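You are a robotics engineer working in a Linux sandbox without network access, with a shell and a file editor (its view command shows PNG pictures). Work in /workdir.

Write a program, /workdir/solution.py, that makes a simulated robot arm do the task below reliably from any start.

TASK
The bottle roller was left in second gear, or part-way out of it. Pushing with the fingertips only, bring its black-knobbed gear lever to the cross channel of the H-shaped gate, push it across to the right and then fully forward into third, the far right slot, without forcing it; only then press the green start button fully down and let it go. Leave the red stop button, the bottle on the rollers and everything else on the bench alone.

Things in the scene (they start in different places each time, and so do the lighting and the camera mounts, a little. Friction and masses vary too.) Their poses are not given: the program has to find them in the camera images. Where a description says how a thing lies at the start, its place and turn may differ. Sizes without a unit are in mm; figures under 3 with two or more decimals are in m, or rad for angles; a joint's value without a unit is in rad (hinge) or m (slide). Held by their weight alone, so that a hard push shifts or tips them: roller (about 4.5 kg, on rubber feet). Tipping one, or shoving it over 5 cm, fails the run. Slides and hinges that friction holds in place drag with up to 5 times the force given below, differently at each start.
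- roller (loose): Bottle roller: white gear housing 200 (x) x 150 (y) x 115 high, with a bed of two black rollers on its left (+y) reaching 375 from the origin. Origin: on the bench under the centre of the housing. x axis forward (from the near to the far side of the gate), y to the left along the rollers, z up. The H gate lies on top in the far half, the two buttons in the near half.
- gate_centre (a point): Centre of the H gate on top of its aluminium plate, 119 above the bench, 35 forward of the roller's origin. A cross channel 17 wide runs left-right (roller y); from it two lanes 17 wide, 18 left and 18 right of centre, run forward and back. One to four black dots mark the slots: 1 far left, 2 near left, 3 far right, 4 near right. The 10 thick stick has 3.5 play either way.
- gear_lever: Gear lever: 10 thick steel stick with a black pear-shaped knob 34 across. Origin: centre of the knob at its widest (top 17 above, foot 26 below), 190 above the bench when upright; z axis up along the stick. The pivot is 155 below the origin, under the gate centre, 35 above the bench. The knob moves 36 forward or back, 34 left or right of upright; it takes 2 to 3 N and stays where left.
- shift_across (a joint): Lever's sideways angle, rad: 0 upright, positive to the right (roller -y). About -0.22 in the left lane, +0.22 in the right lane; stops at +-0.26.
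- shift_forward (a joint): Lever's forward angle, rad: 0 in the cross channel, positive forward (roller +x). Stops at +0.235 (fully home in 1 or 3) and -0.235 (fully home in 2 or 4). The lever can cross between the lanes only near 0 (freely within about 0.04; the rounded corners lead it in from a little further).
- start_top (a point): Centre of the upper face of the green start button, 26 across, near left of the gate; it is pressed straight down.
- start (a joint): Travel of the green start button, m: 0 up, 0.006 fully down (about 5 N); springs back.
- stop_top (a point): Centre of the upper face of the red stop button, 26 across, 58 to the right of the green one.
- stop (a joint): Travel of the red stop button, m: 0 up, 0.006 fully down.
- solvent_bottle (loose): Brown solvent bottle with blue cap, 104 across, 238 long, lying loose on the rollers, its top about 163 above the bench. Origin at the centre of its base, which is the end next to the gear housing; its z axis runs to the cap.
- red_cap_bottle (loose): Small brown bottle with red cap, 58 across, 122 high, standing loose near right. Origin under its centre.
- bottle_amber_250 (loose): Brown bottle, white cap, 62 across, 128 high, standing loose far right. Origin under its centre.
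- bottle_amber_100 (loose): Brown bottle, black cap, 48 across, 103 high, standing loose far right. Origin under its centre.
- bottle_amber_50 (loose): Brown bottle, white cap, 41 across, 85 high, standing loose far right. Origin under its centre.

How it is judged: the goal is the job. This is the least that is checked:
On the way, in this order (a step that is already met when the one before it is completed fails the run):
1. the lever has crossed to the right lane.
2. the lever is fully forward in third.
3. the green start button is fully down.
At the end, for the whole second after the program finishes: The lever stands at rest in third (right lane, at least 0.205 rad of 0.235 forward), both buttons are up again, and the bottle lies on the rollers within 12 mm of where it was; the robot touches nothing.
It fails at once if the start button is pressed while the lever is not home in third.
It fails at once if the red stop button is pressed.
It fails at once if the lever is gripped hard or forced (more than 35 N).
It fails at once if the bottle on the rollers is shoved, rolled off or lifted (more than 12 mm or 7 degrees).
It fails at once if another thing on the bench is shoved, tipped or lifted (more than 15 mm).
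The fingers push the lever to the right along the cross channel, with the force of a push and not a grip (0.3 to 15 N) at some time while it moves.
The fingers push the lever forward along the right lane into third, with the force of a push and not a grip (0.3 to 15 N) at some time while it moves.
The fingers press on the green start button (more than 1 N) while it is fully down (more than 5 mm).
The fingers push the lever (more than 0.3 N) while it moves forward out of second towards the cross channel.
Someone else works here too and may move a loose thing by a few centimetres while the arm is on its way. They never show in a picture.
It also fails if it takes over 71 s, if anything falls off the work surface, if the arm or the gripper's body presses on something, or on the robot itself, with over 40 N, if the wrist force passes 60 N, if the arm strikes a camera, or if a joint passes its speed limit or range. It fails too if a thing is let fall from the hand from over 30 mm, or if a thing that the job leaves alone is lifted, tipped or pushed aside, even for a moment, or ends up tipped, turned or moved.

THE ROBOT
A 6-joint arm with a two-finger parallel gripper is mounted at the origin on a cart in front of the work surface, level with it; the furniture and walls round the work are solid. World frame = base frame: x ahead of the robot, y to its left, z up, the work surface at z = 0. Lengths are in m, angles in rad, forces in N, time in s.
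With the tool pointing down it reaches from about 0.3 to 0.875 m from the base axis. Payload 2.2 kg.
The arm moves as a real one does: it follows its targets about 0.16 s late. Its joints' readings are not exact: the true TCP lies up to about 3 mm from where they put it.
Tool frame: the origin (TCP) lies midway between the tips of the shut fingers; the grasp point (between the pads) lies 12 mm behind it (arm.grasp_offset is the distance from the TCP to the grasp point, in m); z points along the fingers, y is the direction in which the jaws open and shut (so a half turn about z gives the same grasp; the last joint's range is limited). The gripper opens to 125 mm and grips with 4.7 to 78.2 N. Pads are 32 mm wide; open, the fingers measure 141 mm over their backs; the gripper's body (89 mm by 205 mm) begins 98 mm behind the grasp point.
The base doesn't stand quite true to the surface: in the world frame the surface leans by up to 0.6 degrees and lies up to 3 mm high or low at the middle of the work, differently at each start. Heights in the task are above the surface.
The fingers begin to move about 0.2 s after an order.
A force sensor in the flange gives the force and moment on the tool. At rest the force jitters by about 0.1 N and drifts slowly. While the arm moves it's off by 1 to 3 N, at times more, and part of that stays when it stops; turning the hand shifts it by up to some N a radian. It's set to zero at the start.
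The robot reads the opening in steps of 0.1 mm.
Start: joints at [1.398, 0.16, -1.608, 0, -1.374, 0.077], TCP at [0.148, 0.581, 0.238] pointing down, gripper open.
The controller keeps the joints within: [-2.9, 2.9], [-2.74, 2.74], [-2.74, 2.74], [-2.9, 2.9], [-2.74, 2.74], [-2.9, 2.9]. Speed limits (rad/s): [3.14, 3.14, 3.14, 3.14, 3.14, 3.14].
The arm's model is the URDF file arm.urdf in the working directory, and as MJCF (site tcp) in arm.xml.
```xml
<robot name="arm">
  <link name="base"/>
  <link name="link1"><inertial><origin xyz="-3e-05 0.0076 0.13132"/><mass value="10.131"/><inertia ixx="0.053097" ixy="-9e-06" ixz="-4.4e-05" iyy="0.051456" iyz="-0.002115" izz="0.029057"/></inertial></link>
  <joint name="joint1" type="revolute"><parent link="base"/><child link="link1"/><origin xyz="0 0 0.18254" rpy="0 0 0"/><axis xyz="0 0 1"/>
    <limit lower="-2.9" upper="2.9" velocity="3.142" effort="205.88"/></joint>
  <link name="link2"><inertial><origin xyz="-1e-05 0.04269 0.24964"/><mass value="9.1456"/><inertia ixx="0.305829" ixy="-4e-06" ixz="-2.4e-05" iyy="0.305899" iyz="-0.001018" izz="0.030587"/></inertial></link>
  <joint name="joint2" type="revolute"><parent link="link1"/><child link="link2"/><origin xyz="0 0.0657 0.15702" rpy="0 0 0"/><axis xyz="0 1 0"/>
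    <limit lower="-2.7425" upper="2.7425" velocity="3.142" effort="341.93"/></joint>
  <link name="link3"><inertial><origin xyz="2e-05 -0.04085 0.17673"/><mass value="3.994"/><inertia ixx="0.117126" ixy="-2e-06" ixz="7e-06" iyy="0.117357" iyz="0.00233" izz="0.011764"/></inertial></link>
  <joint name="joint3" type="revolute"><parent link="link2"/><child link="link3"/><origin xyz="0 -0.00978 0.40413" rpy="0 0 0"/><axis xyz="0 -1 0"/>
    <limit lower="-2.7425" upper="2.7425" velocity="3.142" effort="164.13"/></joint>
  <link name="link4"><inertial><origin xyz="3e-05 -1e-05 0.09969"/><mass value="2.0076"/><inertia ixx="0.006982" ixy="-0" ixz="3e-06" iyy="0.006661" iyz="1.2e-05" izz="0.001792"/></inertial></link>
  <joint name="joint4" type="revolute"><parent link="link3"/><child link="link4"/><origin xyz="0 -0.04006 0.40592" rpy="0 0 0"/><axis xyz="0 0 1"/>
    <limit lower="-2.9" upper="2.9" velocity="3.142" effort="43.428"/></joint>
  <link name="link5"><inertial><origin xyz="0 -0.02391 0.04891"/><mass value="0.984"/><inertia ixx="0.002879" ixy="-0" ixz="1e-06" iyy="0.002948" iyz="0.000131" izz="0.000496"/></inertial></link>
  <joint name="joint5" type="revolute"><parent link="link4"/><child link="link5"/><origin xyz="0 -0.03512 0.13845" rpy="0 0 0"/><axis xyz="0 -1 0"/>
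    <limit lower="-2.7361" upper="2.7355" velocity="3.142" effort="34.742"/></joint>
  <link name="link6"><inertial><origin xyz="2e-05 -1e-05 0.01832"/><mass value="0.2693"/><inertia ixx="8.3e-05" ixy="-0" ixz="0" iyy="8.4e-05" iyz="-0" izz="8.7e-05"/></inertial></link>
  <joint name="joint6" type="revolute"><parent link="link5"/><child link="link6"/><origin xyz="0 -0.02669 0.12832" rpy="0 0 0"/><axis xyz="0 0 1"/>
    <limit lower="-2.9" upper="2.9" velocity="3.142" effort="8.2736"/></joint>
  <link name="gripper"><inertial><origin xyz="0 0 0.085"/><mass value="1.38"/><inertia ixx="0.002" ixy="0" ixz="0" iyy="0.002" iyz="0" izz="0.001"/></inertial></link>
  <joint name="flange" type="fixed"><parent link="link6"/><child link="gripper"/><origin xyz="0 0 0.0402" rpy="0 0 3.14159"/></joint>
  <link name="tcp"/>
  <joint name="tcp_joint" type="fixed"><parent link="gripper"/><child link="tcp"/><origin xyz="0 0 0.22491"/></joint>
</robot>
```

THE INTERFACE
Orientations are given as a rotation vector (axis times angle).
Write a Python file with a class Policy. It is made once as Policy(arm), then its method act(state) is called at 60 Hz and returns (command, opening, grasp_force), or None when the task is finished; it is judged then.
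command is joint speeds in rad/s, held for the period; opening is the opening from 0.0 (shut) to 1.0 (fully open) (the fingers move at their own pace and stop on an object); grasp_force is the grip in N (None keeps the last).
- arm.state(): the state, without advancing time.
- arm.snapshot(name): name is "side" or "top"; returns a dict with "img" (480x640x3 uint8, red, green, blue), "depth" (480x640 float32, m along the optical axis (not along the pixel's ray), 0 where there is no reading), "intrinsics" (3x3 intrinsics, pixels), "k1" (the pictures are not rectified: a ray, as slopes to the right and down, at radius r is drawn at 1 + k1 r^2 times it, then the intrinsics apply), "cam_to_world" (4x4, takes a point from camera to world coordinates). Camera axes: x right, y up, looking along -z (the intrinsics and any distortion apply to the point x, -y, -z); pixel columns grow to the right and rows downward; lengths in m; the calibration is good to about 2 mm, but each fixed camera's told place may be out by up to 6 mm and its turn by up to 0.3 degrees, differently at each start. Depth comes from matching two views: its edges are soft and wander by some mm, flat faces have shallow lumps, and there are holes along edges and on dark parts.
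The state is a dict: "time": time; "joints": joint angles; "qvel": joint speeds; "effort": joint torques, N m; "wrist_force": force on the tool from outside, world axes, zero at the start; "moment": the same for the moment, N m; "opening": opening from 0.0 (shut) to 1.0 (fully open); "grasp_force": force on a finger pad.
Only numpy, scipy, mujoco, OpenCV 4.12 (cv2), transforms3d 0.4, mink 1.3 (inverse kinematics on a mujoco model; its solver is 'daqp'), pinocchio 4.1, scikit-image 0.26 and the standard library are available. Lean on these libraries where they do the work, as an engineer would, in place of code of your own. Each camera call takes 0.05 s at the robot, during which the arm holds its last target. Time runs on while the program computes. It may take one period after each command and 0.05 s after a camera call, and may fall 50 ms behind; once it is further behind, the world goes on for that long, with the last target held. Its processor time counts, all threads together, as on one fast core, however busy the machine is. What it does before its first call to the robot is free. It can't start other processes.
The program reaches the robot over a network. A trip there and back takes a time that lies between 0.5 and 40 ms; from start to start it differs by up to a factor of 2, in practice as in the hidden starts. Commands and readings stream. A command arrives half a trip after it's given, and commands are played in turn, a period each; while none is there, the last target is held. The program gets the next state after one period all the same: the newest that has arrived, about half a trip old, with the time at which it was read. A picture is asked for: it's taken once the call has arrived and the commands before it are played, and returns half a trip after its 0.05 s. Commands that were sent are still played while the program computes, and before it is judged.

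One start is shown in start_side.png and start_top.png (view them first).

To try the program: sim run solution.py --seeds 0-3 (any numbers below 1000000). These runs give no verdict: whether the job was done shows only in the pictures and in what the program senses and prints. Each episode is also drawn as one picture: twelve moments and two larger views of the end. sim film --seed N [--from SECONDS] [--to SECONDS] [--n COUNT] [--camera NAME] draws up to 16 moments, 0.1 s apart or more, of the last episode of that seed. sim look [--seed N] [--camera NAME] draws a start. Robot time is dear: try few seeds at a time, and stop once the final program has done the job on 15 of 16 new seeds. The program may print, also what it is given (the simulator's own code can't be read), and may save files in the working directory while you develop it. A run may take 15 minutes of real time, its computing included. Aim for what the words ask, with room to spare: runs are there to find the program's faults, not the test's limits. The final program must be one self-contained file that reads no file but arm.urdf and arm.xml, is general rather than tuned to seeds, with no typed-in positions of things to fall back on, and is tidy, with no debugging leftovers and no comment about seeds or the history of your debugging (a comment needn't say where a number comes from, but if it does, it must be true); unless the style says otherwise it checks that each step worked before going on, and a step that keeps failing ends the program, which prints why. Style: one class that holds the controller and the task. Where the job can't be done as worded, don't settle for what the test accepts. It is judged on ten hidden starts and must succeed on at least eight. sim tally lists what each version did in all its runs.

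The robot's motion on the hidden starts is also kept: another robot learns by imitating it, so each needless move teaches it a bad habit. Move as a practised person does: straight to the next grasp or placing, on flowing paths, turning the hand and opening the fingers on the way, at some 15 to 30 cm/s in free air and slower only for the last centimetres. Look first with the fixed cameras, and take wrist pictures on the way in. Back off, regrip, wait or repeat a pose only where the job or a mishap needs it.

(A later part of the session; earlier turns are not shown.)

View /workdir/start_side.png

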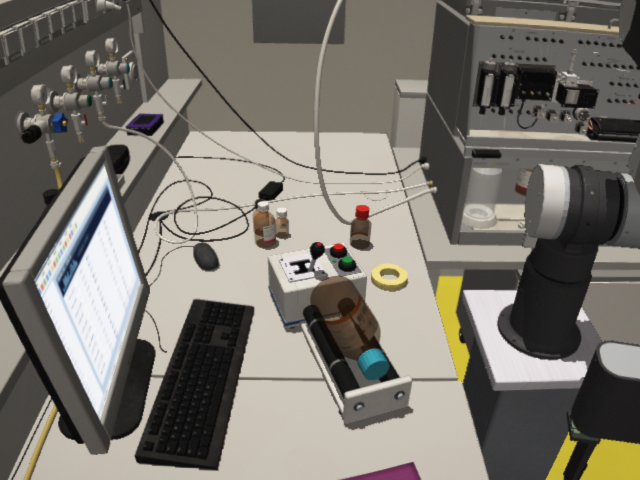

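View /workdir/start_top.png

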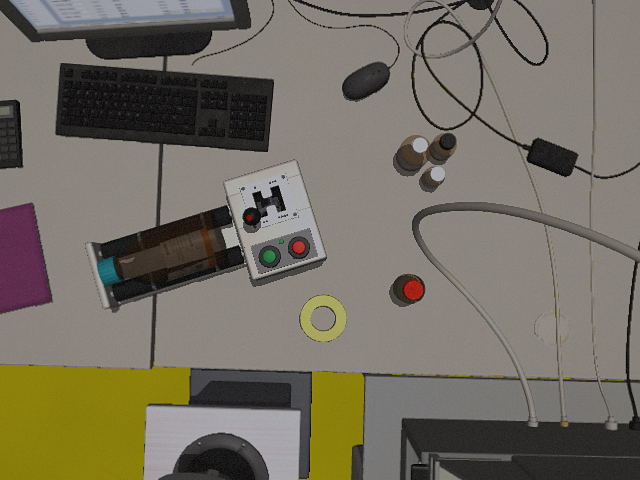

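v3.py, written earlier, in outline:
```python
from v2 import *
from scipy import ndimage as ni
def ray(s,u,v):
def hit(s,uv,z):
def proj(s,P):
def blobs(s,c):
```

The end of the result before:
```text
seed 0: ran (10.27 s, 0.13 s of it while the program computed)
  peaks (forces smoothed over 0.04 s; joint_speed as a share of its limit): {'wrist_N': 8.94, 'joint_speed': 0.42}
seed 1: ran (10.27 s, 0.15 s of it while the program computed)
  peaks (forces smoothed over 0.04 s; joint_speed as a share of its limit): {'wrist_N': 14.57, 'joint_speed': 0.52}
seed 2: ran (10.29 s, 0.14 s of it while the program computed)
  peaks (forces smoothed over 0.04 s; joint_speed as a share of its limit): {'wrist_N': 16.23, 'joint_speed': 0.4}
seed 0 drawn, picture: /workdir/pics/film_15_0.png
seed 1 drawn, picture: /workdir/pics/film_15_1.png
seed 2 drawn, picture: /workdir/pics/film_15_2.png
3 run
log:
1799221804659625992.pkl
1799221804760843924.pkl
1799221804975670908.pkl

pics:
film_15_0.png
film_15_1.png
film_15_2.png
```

View /workdir/pics/film_15_0.png

```bash
cd /workdir; python3 -c "import matplotlib; print(matplotlib.__version__)"; cat > v4.py <<'E'
from v3 import *
rows=[]
for f in sorted(glob.glob('log/*.pkl')):
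    L,pics,(C,x,y)=pickle.load(open(f,'rb'))
    for k in(1,2):
        r=[]
        for p in pics:
            u,v=proj(p[k],C+[-.03,0,.17]).astype(int);r.append(cv2.resize(p[k]['img'][v-70:v+60,u-65:u+65,::-1],None,fx=3,fy=3,interpolation=cv2.INTER_CUBIC))
        rows.append(np.hstack(r))
    print(f)
    B=np.c_[x,y,[0,0,1]]
    for l in L[::4]:
        if l[0]<4.9 and int(l[0]*15)%4: continue
        if l[0]<8.2:print('%.2f'%l[0],(l[1:4]-C)@B*1e3,(l[4:7]-l[1:4])@B*1e3,l[7:10]@B,'%.2f'%l[10])
cv2.imwrite('m.png',np.vstack(rows))
E
python3 v4.py
```

View /workdir/m.png

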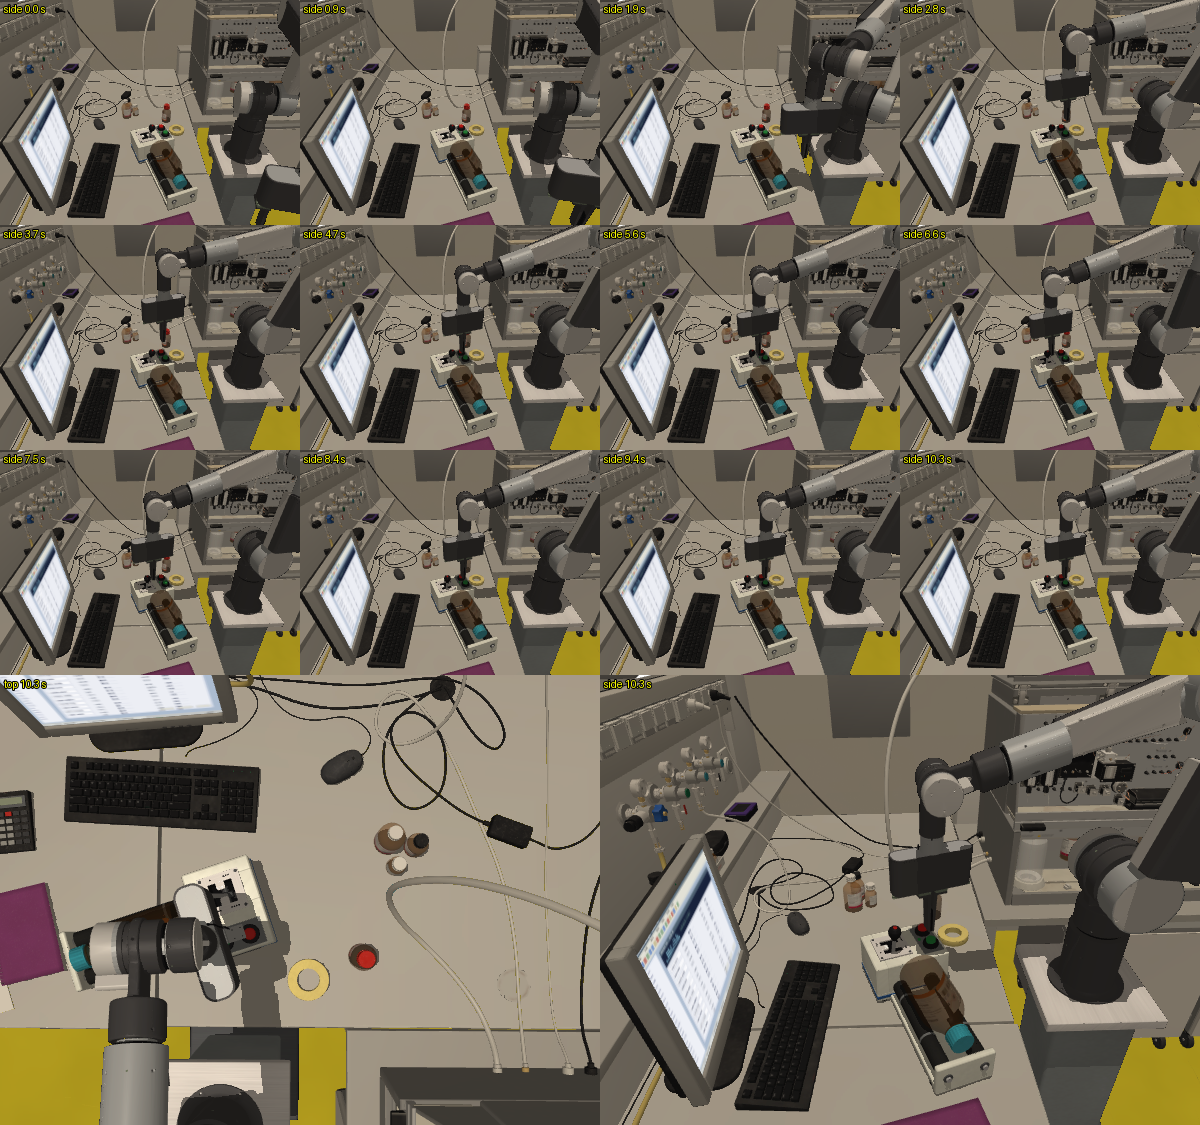

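```text
log/1799221804659625992.pkl
0.00 [-504.8  672.3  238.5] [ 0. -0.  0.] [0. 0. 0.] 1.00
0.32 [-504.8  672.3  238.5] [ 0.1 -0.2 -0. ] [ 0.2 -0.2 -0.3] 1.00
0.58 [-503.9  671.8  240.8] [ 4.7 -8.  -2.2] [0.2 0.8 0.3] 0.80
0.85 [-492.1  654.5  242.3] [ 13.4 -22.   -3.7] [-0.5  0.8  0.1] 0.21
1.12 [-463.6  612.   243. ] [ 24.2 -39.2  -4.3] [0.2 0.8 0.8] 0.00
1.38 [-416.9  543.2  243.7] [ 33.4 -55.4  -4.8] [-0.2  0.1 -2.5] 0.00
1.65 [-355.5  450.9  244.2] [ 38.8 -64.6  -5.1] [-0.7  0.9 -0.3] 0.00
1.92 [-286.4  346.7  244.5] [ 39.2 -66.   -5. ] [-1.9 -0.9  2.2] 0.00
2.18 [-220.9  241.6  243.5] [ 37.2 -57.5  -3.8] [ 0.7  3.8 -0.8] 0.00
2.45 [-162.8  151.4  243.8] [ 29.3 -43.7  -4. ] [-0.5 -0.4 -0.3] 0.00
2.72 [-120.2   84.5  243.7] [ 18.9 -25.8  -3.8] [-0.1  0.6 -1.6] 0.00
2.98 [-95.4  46.2 243.7] [ 8.3 -8.9 -3.7] [ 0.4 -0.5 -0.1] 0.00
3.25 [-85.7  34.4 243.5] [ 0.7 -0.4 -3.5] [ 0.1 -0.3  0.1] 0.00
3.52 [-84.5  33.5 243.6] [-0.5  0.5 -3.6] [0.7 0.4 0.2] 0.00
3.75 [-84.4  33.2 243.5] [-0.6  0.8 -4.2] [0.1 0.2 0.6] 0.00
4.02 [-81.9  33.  238.6] [ -3.1   1.  -23.9] [0.7 0.3 0.7] 0.00
4.28 [-84.3  33.  201.6] [ -0.7   1.  -22.1] [1.3 1.1 0.3] 0.00
4.55 [-84.4  33.1 178.7] [-0.6  0.9 -4.7] [ 0.1  0.3 -0.1] 0.00
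4.82 [-83.5  33.1 178. ] [-0.9  0.9 -4. ] [0.6 0.3 0.3] 0.00
4.99 [-83.7  33.1 177.8] [ 2.   0.9 -3.8] [0.2 0.  0.3] 0.00
5.06 [-83.6  33.1 177.3] [ 4.6  0.9 -3.3] [ 0.1 -0.1  0.4] 0.00
5.12 [-82.9  33.1 176.2] [ 6.5  0.9 -2.2] [-0.1 -0.7 -0.7] 0.00
5.19 [-80.2  33.1 176.2] [ 6.6  0.9 -2.2] [ 0.1 -0.1 -0.7] 0.00
5.26 [-77.   33.1 176.7] [ 6.   0.9 -2.7] [0.3 0.2 0.5] 0.00
5.33 [-74.1  33.1 176.9] [ 5.7  0.9 -2.9] [ 0.2  0.2 -0.2] 0.00
5.39 [-71.2  33.1 177.1] [ 5.5  0.9 -3.1] [-0.9  0.8 -0.4] 0.00
5.46 [-68.4  33.1 177.2] [ 5.4  0.9 -3.2] [-0.5 -0.2 -0.4] 0.00
5.53 [-65.6  33.1 177.3] [ 5.3  0.9 -3.3] [-1.5  0.1 -0.2] 0.00
5.59 [-62.9  33.1 177.3] [ 5.2  0.9 -3.3] [-1.2  0.9  0.6] 0.00
5.66 [-61.5  33.2 177.5] [ 6.5  0.8 -3.5] [-5.   0.8  4.3] 0.00
5.72 [-60.2  33.2 177.8] [ 7.9  0.8 -3.8] [-7.7  1.2  8.8] 0.00
5.79 [-59.   33.3 178.1] [ 9.4  0.7 -4.1] [-11.    2.5  11.7] 0.00
5.86 [-56.3  33.4 178.6] [ 9.3  0.6 -4.6] [-10.6   1.1  11.7] 0.00
5.92 [-53.4  33.3 178.5] [ 9.   0.7 -4.5] [-10.8   1.4  11.2] 0.00
5.99 [-50.6  33.2 178.4] [ 8.9  0.8 -4.4] [-9.7  2.  10.4] 0.00
6.06 [-47.7  33.2 178.4] [ 8.7  0.8 -4.4] [-9.8  1.5 11.2] 0.00
6.12 [-44.7  33.2 178.4] [ 8.4  0.8 -4.4] [-8.9  1.7 10.4] 0.00
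6.19 [-42.   33.2 178.4] [ 8.4  0.8 -4.4] [-9.1  1.6 10. ] 0.00
6.26 [-39.3  33.2 178.3] [ 8.3  0.8 -4.3] [-8.   0.4  9.6] 0.00
6.33 [-36.5  33.2 178.2] [ 8.2  0.8 -4.2] [-8.   1.4  8.9] 0.00
6.39 [-33.7  33.2 178.3] [ 8.1  0.8 -4.3] [-8.5  1.8  8.3] 0.00
6.46 [-30.8  33.2 178.3] [ 6.5  0.8 -4.3] [-8.2  1.8  9.2] 0.00
6.53 [-28.1  33.2 178.2] [ 3.8  0.8 -4.2] [-6.9  0.8  8.3] 0.00
6.59 [-26.4  33.2 178.1] [ 2.   0.8 -4.1] [-7.2  1.3  8. ] 0.00
6.66 [-25.7  33.2 178. ] [ 1.4  0.8 -4. ] [-7.6  1.1  8.5] 0.00
6.72 [-25.4  33.2 178. ] [ 1.1  0.8 -4. ] [-7.3  1.6  7.9] 0.00
6.79 [-25.5  33.2 178. ] [ 1.1  0.8 -4. ] [-7.1  1.5  7.8] 0.00
6.86 [-25.5  33.2 178. ] [ 1.1  0.8 -4. ] [-7.1  1.3  7.9] 0.00
6.92 [-25.5  33.2 178. ] [ 1.1  0.8 -4. ] [-6.9  1.5  8. ] 0.00
7.10 [-25.5  33.2 178.1] [ 0.8  0.8 -4.1] [-7.3  1.3  7.7] 0.00
7.17 [-25.5  33.2 178. ] [-0.7  0.8 -4. ] [-7.1  1.2  7.6] 0.00
7.23 [-25.5  33.2 178. ] [-3.6  0.8 -4. ] [-7.   1.   7.8] 0.00
7.30 [-25.9  33.2 178.1] [-6.9  0.8 -4.1] [-5.2  1.1  5.9] 0.00
7.37 [-27.5  33.1 178. ] [-8.7  0.9 -4. ] [-3.3  1.3  3.6] 0.00
7.43 [-28.9  33.1 177.9] [-9.5  0.9 -3.9] [ 0.5 -0.3  0.8] 0.00
7.50 [-32.   33.1 177.7] [-7.3  0.9 -3.7] [ 0.7  0.1 -0.3] 0.00
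7.57 [-35.1  33.1 177.8] [-4.3  0.9 -3.8] [0.  0.  0.4] 0.00
7.63 [-36.7  33.1 177.9] [-3.2  0.8 -4. ] [ 0.3 -0.3 -0.3] 0.00
7.70 [-37.3  33.1 178. ] [-4.2  0.7 -4.3] [ 0.7  0.2 -0.4] 0.00
7.77 [-38.   33.1 177.8] [-6.6  0.5 -4.6] [ 0.5  0.1 -0.4] 0.00
7.83 [-39.5  33.1 177.4] [-9.8  0.1 -4.9] [ 1.  -1.  -0.1] 0.00
7.90 [-42.3  32.9 176.9] [-12.9  -0.2  -5.3] [ 0.1 -0.9 -0. ] 0.00
7.97 [-46.5  32.5 176.3] [-15.7  -0.4  -5.7] [ 1.2 -0.6  0.4] 0.00
8.03 [-52.   32.  175.6] [-17.7  -0.5  -6.1] [0.6 0.6 0.4] 0.00
8.10 [-58.6  31.5 174.7] [-18.6  -0.6  -6.3] [ 1.9 -0.3  1.9] 0.00
8.17 [-65.7  30.9 173.8] [-18.4  -0.6  -6.4] [ 1.2 -1.1 -0. ] 0.00
log/1799221804760843924.pkl
0.00 [-177.6  682.7  232.5] [ 0. -0.  0.] [0. 0. 0.] 1.00
0.30 [-177.6  682.7  232.5] [ 0.  -0.1  0. ] [-0.2 -0.1 -0. ] 1.00
0.57 [-176.9  682.6  234.4] [ 0.6 -8.5 -1.8] [-0.4  0.6 -1.7] 0.80
0.83 [-172.3  667.6  238. ] [  0.5 -25.3  -5. ] [-1.7  1.1  0.5] 0.21
1.10 [-165.3  624.4  239.2] [  2.1 -42.7  -5.5] [-0.4  1.3 -0.5] 0.00
1.37 [-154.   553.6  240.8] [  3.2 -58.4  -6.1] [-0.2  4.3 -1.4] 0.00
1.63 [-139.6  459.2  242.6] [  3.5 -67.1  -6.7] [-1.   1.2  1.9] 0.00
1.90 [-123.7  352.3  244.1] [  2.9 -67.6  -7. ] [-1.2  0.4  0.1] 0.00
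2.17 [-108.5  246.1  245.3] [  1.7 -59.5  -7. ] [-3.4  1.4 -1. ] 0.00
2.43 [-98.4 153.2 245.1] [  2.7 -44.3  -6. ] [-2.1  1.2 -1.5] 0.00
2.70 [-89.7  84.9 245.7] [  1.1 -25.8  -6. ] [-3.2  1.8 -1.4] 0.00
2.97 [-84.7  45.7 246. ] [-0.7 -8.4 -6. ] [-3.   1.1  0.6] 0.00
3.23 [-81.4  33.2 245.9] [-3.6  0.8 -5.9] [-3.7  0.6 -0.4] 0.00
3.50 [-80.6  32.3 245.7] [-4.4  1.7 -5.7] [-4.   1.6  0. ] 0.00
3.74 [-80.5  32.  245.7] [-4.5  2.  -6.3] [-4.4  1.4 -0.1] 0.00
4.01 [-78.2  31.3 240.6] [ -6.8   2.7 -26. ] [-3.3  1.9  1.4] 0.00
4.28 [-80.2  31.9 203.7] [ -4.8   2.1 -24.3] [-3.4  0.6  0.8] 0.00
4.54 [-80.3  32.  180.8] [-4.7  2.  -6.8] [-3.6  1.2 -0.3] 0.00
4.81 [-79.3  31.7 180. ] [-5.   2.3 -6. ] [-4.3  0.9  0.1] 0.00
4.97 [-79.5  31.8 179.8] [-2.2  2.2 -5.8] [-4.2  1.  -0.1] 0.00
5.04 [-79.4  31.7 179.3] [ 0.4  2.3 -5.3] [-4.3  0.6  0.6] 0.00
5.11 [-78.9  31.6 178.2] [ 2.5  2.4 -4.2] [-5.4  1.1 -0.6] 0.00
5.17 [-76.3  31.3 178.2] [ 2.7  2.7 -4.2] [-5.3 -0.2 -0.3] 0.00
5.24 [-73.   31.2 178.6] [ 2.   2.8 -4.6] [-3.9  0.2  0.2] 0.00
5.31 [-70.1  31.3 178.9] [ 1.8  2.7 -4.9] [-3.7  0.3 -1.1] 0.00
5.38 [-67.3  31.4 179. ] [ 1.6  2.6 -5. ] [-4.1  1.4  0.1] 0.00
5.44 [-64.5  31.6 179.1] [ 1.5  2.4 -5.1] [-4.6  0.7  0.3] 0.00
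5.51 [-61.7  31.7 179.2] [ 1.3  2.3 -5.2] [-4.6  0.5  0.1] 0.00
5.58 [-58.9  31.8 179.2] [ 1.3  2.2 -5.2] [-4.4  1.1  0.1] 0.00
5.64 [-56.2  31.8 179.3] [ 1.2  2.2 -5.3] [-4.8  1.2 -0.2] 0.00
5.71 [-53.5  31.9 179.3] [ 1.2  2.1 -5.3] [-3.9 -0.1  0.3] 0.00
5.78 [-50.8  31.9 179.3] [ 1.2  2.1 -5.3] [-4.3  0.6  0.2] 0.00
5.84 [-48.1  31.9 179.4] [ 1.1  2.1 -5.4] [-3.7  0.5 -0.4] 0.00
5.91 [-46.6  32.  179.5] [ 2.2  2.  -5.5] [-7.7  1.   4.1] 0.00
5.97 [-44.9  32.1 179.7] [ 3.2  1.9 -5.7] [-11.4   1.6   7.8] 0.00
6.04 [-42.1  32.1 179.8] [ 3.1  1.9 -5.8] [-9.9  1.7  6.7] 0.00
6.11 [-39.7  32.1 179.7] [ 3.4  1.9 -5.7] [-10.3   2.1   6.3] 0.00
6.17 [-37.1  32.1 179.7] [ 3.5  1.9 -5.7] [-10.4   1.7   7. ] 0.00
6.24 [-34.6  32.1 179.6] [ 3.6  1.9 -5.6] [-10.5   1.7   5.8] 0.00
6.31 [-32.1  32.2 179.6] [ 3.8  1.8 -5.6] [-10.7   1.6   5.7] 0.00
6.38 [-29.4  32.2 179.5] [ 3.7  1.8 -5.5] [-9.1  1.4  5.2] 0.00
6.44 [-26.6  32.2 179.5] [ 2.3  1.8 -5.5] [-9.9  2.   5.3] 0.00
6.51 [-23.9  32.2 179.5] [-0.5  1.8 -5.5] [-10.4   1.9   5.6] 0.00
6.58 [-22.1  32.2 179.4] [-2.2  1.8 -5.4] [-9.3  1.8  5.2] 0.00
6.64 [-21.5  32.2 179.3] [-2.8  1.8 -5.3] [-9.   1.6  5.6] 0.00
6.71 [-21.3  32.2 179.4] [-3.1  1.8 -5.4] [-9.1  2.   5.1] 0.00
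6.78 [-21.2  32.2 179.4] [-3.1  1.8 -5.4] [-9.2  1.8  5. ] 0.00
6.84 [-21.2  32.2 179.4] [-3.2  1.8 -5.4] [-9.2  2.1  4.9] 0.00
6.91 [-21.2  32.2 179.4] [-3.2  1.8 -5.4] [-9.3  2.2  4.8] 0.00
7.08 [-21.2  32.2 179.4] [-3.4  1.8 -5.4] [-9.   1.9  4.7] 0.00
7.15 [-21.2  32.2 179.4] [-5.   1.8 -5.4] [-9.3  2.   4.7] 0.00
7.22 [-21.1  32.2 179.4] [-7.9  1.8 -5.4] [-9.3  2.1  4.6] 0.00
7.28 [-21.3  32.2 179.5] [-11.5   1.8  -5.5] [-7.8  1.5  2.5] 0.00
7.35 [-22.3  32.3 179.5] [-13.9   1.7  -5.5] [-5.7  0.1  1.5] 0.00
7.42 [-24.   32.5 179.5] [-14.4   1.5  -5.5] [-3.8  1.2 -0.3] 0.00
7.48 [-27.1  32.5 179.8] [-12.2   1.5  -5.8] [-3.4  1.5 -0.1] 0.00
7.55 [-29.6  32.3 180. ] [-9.7  1.7 -6. ] [-3.   1.3 -0.1] 0.00
7.62 [-31.2  32.1 180. ] [-8.7  1.8 -6.1] [-3.3  1.1 -0.3] 0.00
7.68 [-32.2  32.  179.9] [-9.3  1.8 -6.2] [-3.6  1.3 -0. ] 0.00
7.75 [-33.2  31.9 179.6] [-11.4   1.7  -6.4] [-3.1  1.4 -0.1] 0.00
7.82 [-34.9  31.7 179.2] [-14.4   1.5  -6.7] [-2.4  1.4 -0.1] 0.00
7.88 [-37.8  31.5 178.7] [-17.4   1.2  -7.1] [-2.6  1.4  0.9] 0.00
7.95 [-42.1  31.1 178.1] [-20.1   1.   -7.5] [-3.2  1.5  0.4] 0.00
8.02 [-47.7  30.7 177.4] [-21.9   0.8  -7.9] [-3.4  0.5 -0.2] 0.00
8.08 [-54.4  30.1 176.5] [-22.8   0.7  -8.1] [-2.6  1.7  0.3] 0.00
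8.15 [-61.6  29.5 175.6] [-22.5   0.8  -8.2] [-4.5  0.7 -0.1] 0.00
log/1799221804975670908.pkl
0.00 [-22.1 769.1 231.8] [-0. -0.  0.] [0. 0. 0.] 1.00
0.33 [-22.1 769.1 231.8] [-0.  -0.1 -0. ] [ 0.1  0.2 -0. ] 1.00
0.59 [-21.4 768.8 234. ] [-1.6 -9.4 -2.1] [-0.1  0.5 -0.6] 0.80
0.86 [-20.5 751.  237.3] [ -5.5 -27.7  -5. ] [-0.3  1.7 -0.9] 0.21
1.12 [-24.  702.  238.7] [ -8.  -47.4  -5.6] [ 0.1  1.6 -0.6] 0.00
1.39 [-29.4 621.5 240.5] [-10.9 -64.9  -6.3] [ 2.8  1.4 -0.5] 0.00
1.66 [-37.7 514.2 242.4] [-12.6 -74.4  -6.9] [ 1.8  4.  -1.4] 0.00
1.93 [-47.1 392.8 244. ] [-13.6 -74.7  -7.2] [3.3 0.2 0.8] 0.00
2.19 [-58.1 272.3 244.8] [-12.1 -65.4  -6.8] [ 6.5  2.2 -1.1] 0.00
2.46 [-70.  168.  245.1] [ -7.8 -49.   -6.1] [ 2.4  0.9 -0.2] 0.00
2.73 [-78.   90.9 245.7] [ -4.5 -28.4  -6. ] [ 2.3 -0.6  0.9] 0.00
2.99 [-82.5  46.9 245.9] [-2.1 -9.1 -5.9] [ 2.2  1.5 -0.4] 0.00
3.26 [-82.2  31.9 245.9] [-2.8  2.1 -5.9] [ 3.7  1.7 -0.4] 0.00
3.52 [-81.5  30.7 245.8] [-3.5  3.3 -5.8] [3.  2.3 0.1] 0.00
3.76 [-81.4  30.4 245.7] [-3.6  3.6 -6.4] [ 3.2  2.3 -0.5] 0.00
4.03 [-79.5  28.8 240.7] [ -5.5   5.2 -26. ] [2.1 2.7 1.1] 0.00
4.29 [-81.3  30.1 203.7] [ -3.7   3.9 -24.3] [3.6 1.7 0.5] 0.00
4.56 [-81.3  30.2 180.8] [-3.7  3.8 -6.8] [ 3.4  1.8 -0.1] 0.00
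4.83 [-80.5  29.6 180.1] [-3.9  4.4 -6.1] [3.3 2.1 0.3] 0.00
5.00 [-80.6  29.7 179.8] [-1.1  4.3 -5.8] [2.7 1.6 0.6] 0.00
5.07 [-80.5  29.6 179.4] [ 1.5  4.4 -5.4] [2.6 1.5 1.1] 0.00
5.13 [-80.   30.1 178.2] [ 3.7  3.9 -4.2] [3.1 1.8 0.3] 0.00
5.20 [-77.6  30.  178.1] [ 3.9  4.  -4.1] [2.6 2.1 0.1] 0.00
5.27 [-74.3  29.7 178.6] [ 3.3  4.3 -4.6] [ 3.2  1.9 -0.7] 0.00
5.33 [-71.2  29.7 178.9] [ 2.9  4.3 -4.9] [ 2.2  1.9 -0. ] 0.00
5.40 [-68.3  29.8 179.1] [ 2.6  4.2 -5.1] [ 2.3  1.3 -0.2] 0.00
5.47 [-65.5  29.9 179.2] [ 2.5  4.1 -5.2] [2.4 1.8 0.1] 0.00
5.53 [-62.7  29.9 179.2] [ 2.3  4.1 -5.2] [3.3 1.6 0.4] 0.00
5.60 [-59.9  30.  179.3] [ 2.3  4.  -5.3] [ 2.6  2.5 -0.4] 0.00
5.67 [-57.2  30.  179.4] [ 2.2  4.  -5.4] [ 2.5  1.4 -0.2] 0.00
5.73 [-54.5  30.  179.4] [ 2.1  4.  -5.4] [2.8 2.5 0.2] 0.00
5.80 [-51.8  30.  179.4] [ 2.1  4.  -5.4] [ 2.8  1.5 -0.1] 0.00
5.87 [-49.8  30.1 179.5] [ 2.8  3.9 -5.5] [0.1 1.8 2.4] 0.00
5.93 [-48.3  30.1 179.7] [ 4.   3.9 -5.7] [-3.4  3.3  6. ] 0.00
6.00 [-46.9  30.2 180. ] [ 5.3  3.8 -6. ] [-8.   3.6  9.4] 0.00
6.07 [-44.8  30.2 180.3] [ 5.8  3.8 -6.3] [-6.7  3.5 12. ] 0.00
6.13 [-41.9  30.2 180.5] [ 5.6  3.8 -6.5] [-5.8  4.2  9.7] 0.00
6.20 [-39.4  30.1 180.4] [ 5.7  3.9 -6.4] [-6.5  4.4 10.4] 0.00
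6.27 [-36.7  30.2 180.6] [ 5.7  3.8 -6.6] [-6.4  4.2 11.9] 0.00
6.33 [-33.8  30.1 180.7] [ 5.5  3.9 -6.7] [-6.   4.   8.9] 0.00
6.40 [-31.4  30.1 180.3] [ 5.7  3.9 -6.3] [-5.3  3.2  9.2] 0.00
6.47 [-28.7  30.2 180.2] [ 3.7  3.8 -6.2] [-5.   2.6  8.9] 0.00
6.53 [-26.   30.2 180.3] [ 1.   3.8 -6.3] [-4.   3.1  9. ] 0.00
6.60 [-24.6  30.2 180.2] [-0.4  3.8 -6.2] [-4.   2.9  8.2] 0.00
6.67 [-24.1  30.2 180.2] [-0.9  3.8 -6.2] [-4.5  2.9  9.3] 0.00
6.73 [-23.9  30.2 180.2] [-1.1  3.8 -6.2] [-4.7  2.9  8.9] 0.00
6.80 [-23.8  30.2 180.2] [-1.2  3.8 -6.2] [-4.5  3.1  8.4] 0.00
6.87 [-23.8  30.2 180.2] [-1.2  3.8 -6.2] [-4.3  3.   8.6] 0.00
6.93 [-23.8  30.2 180.2] [-1.2  3.8 -6.2] [-4.4  3.2  8.6] 0.00
7.10 [-23.8  30.2 180.2] [-1.7  3.8 -6.2] [-4.4  2.9  8.6] 0.00
7.17 [-23.8  30.2 180.2] [-3.7  3.8 -6.2] [-4.4  2.9  8.7] 0.00
7.23 [-23.8  30.2 180.2] [-6.8  3.8 -6.2] [-4.2  2.7  8.1] 0.00
7.30 [-24.1  30.2 180.3] [-10.3   3.8  -6.3] [-3.4  1.9  5.1] 0.00
7.37 [-25.4  30.1 180.2] [-12.2   3.9  -6.2] [-1.4  2.1  4.5] 0.00
7.43 [-26.9  30.  180.1] [-12.5   4.   -6.1] [2.3 2.2 1.6] 0.00
7.50 [-29.2  30.  179.9] [-10.8   4.   -5.9] [3.4 1.7 0.8] 0.00
7.57 [-31.9  30.  179.8] [-8.1  4.  -5.8] [ 2.4  1.8 -0.2] 0.00
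7.63 [-33.3  29.8 179.8] [-7.5  4.1 -5.9] [ 3.3  1.8 -0.1] 0.00
7.70 [-34.   29.6 179.7] [-8.7  4.1 -6.2] [3.8 1.3 0.2] 0.00
7.77 [-35.   29.5 179.5] [-11.2   4.   -6.5] [4.  1.2 0.8] 0.00
7.83 [-36.9  29.4 179.2] [-14.3   3.6  -6.9] [3.7 2.5 0.7] 0.00
7.90 [-40.2  29.3 178.7] [-17.2   3.2  -7.3] [3.9 1.8 0.3] 0.00
7.97 [-44.9  29.1 178. ] [-19.5   2.9  -7.7] [5.  1.5 0.5] 0.00
8.03 [-51.   28.7 177.2] [-20.9   2.6  -8. ] [3.6 3.  0.1] 0.00
8.10 [-58.   28.3 176.3] [-21.2   2.4  -8.2] [3.2 2.3 0.6] 0.00
8.17 [-65.3  27.7 175.3] [-20.6   2.5  -8.2] [ 3.8  1.  -0.2] 0.00
Traceback (most recent call last):
  File "<string>", line 1, in <module>
    import matplotlib; print(matplotlib.__version__)
    ^^^^^^^^^^^^^^^^^
ModuleNotFoundError: No module named 'matplotlib'
```

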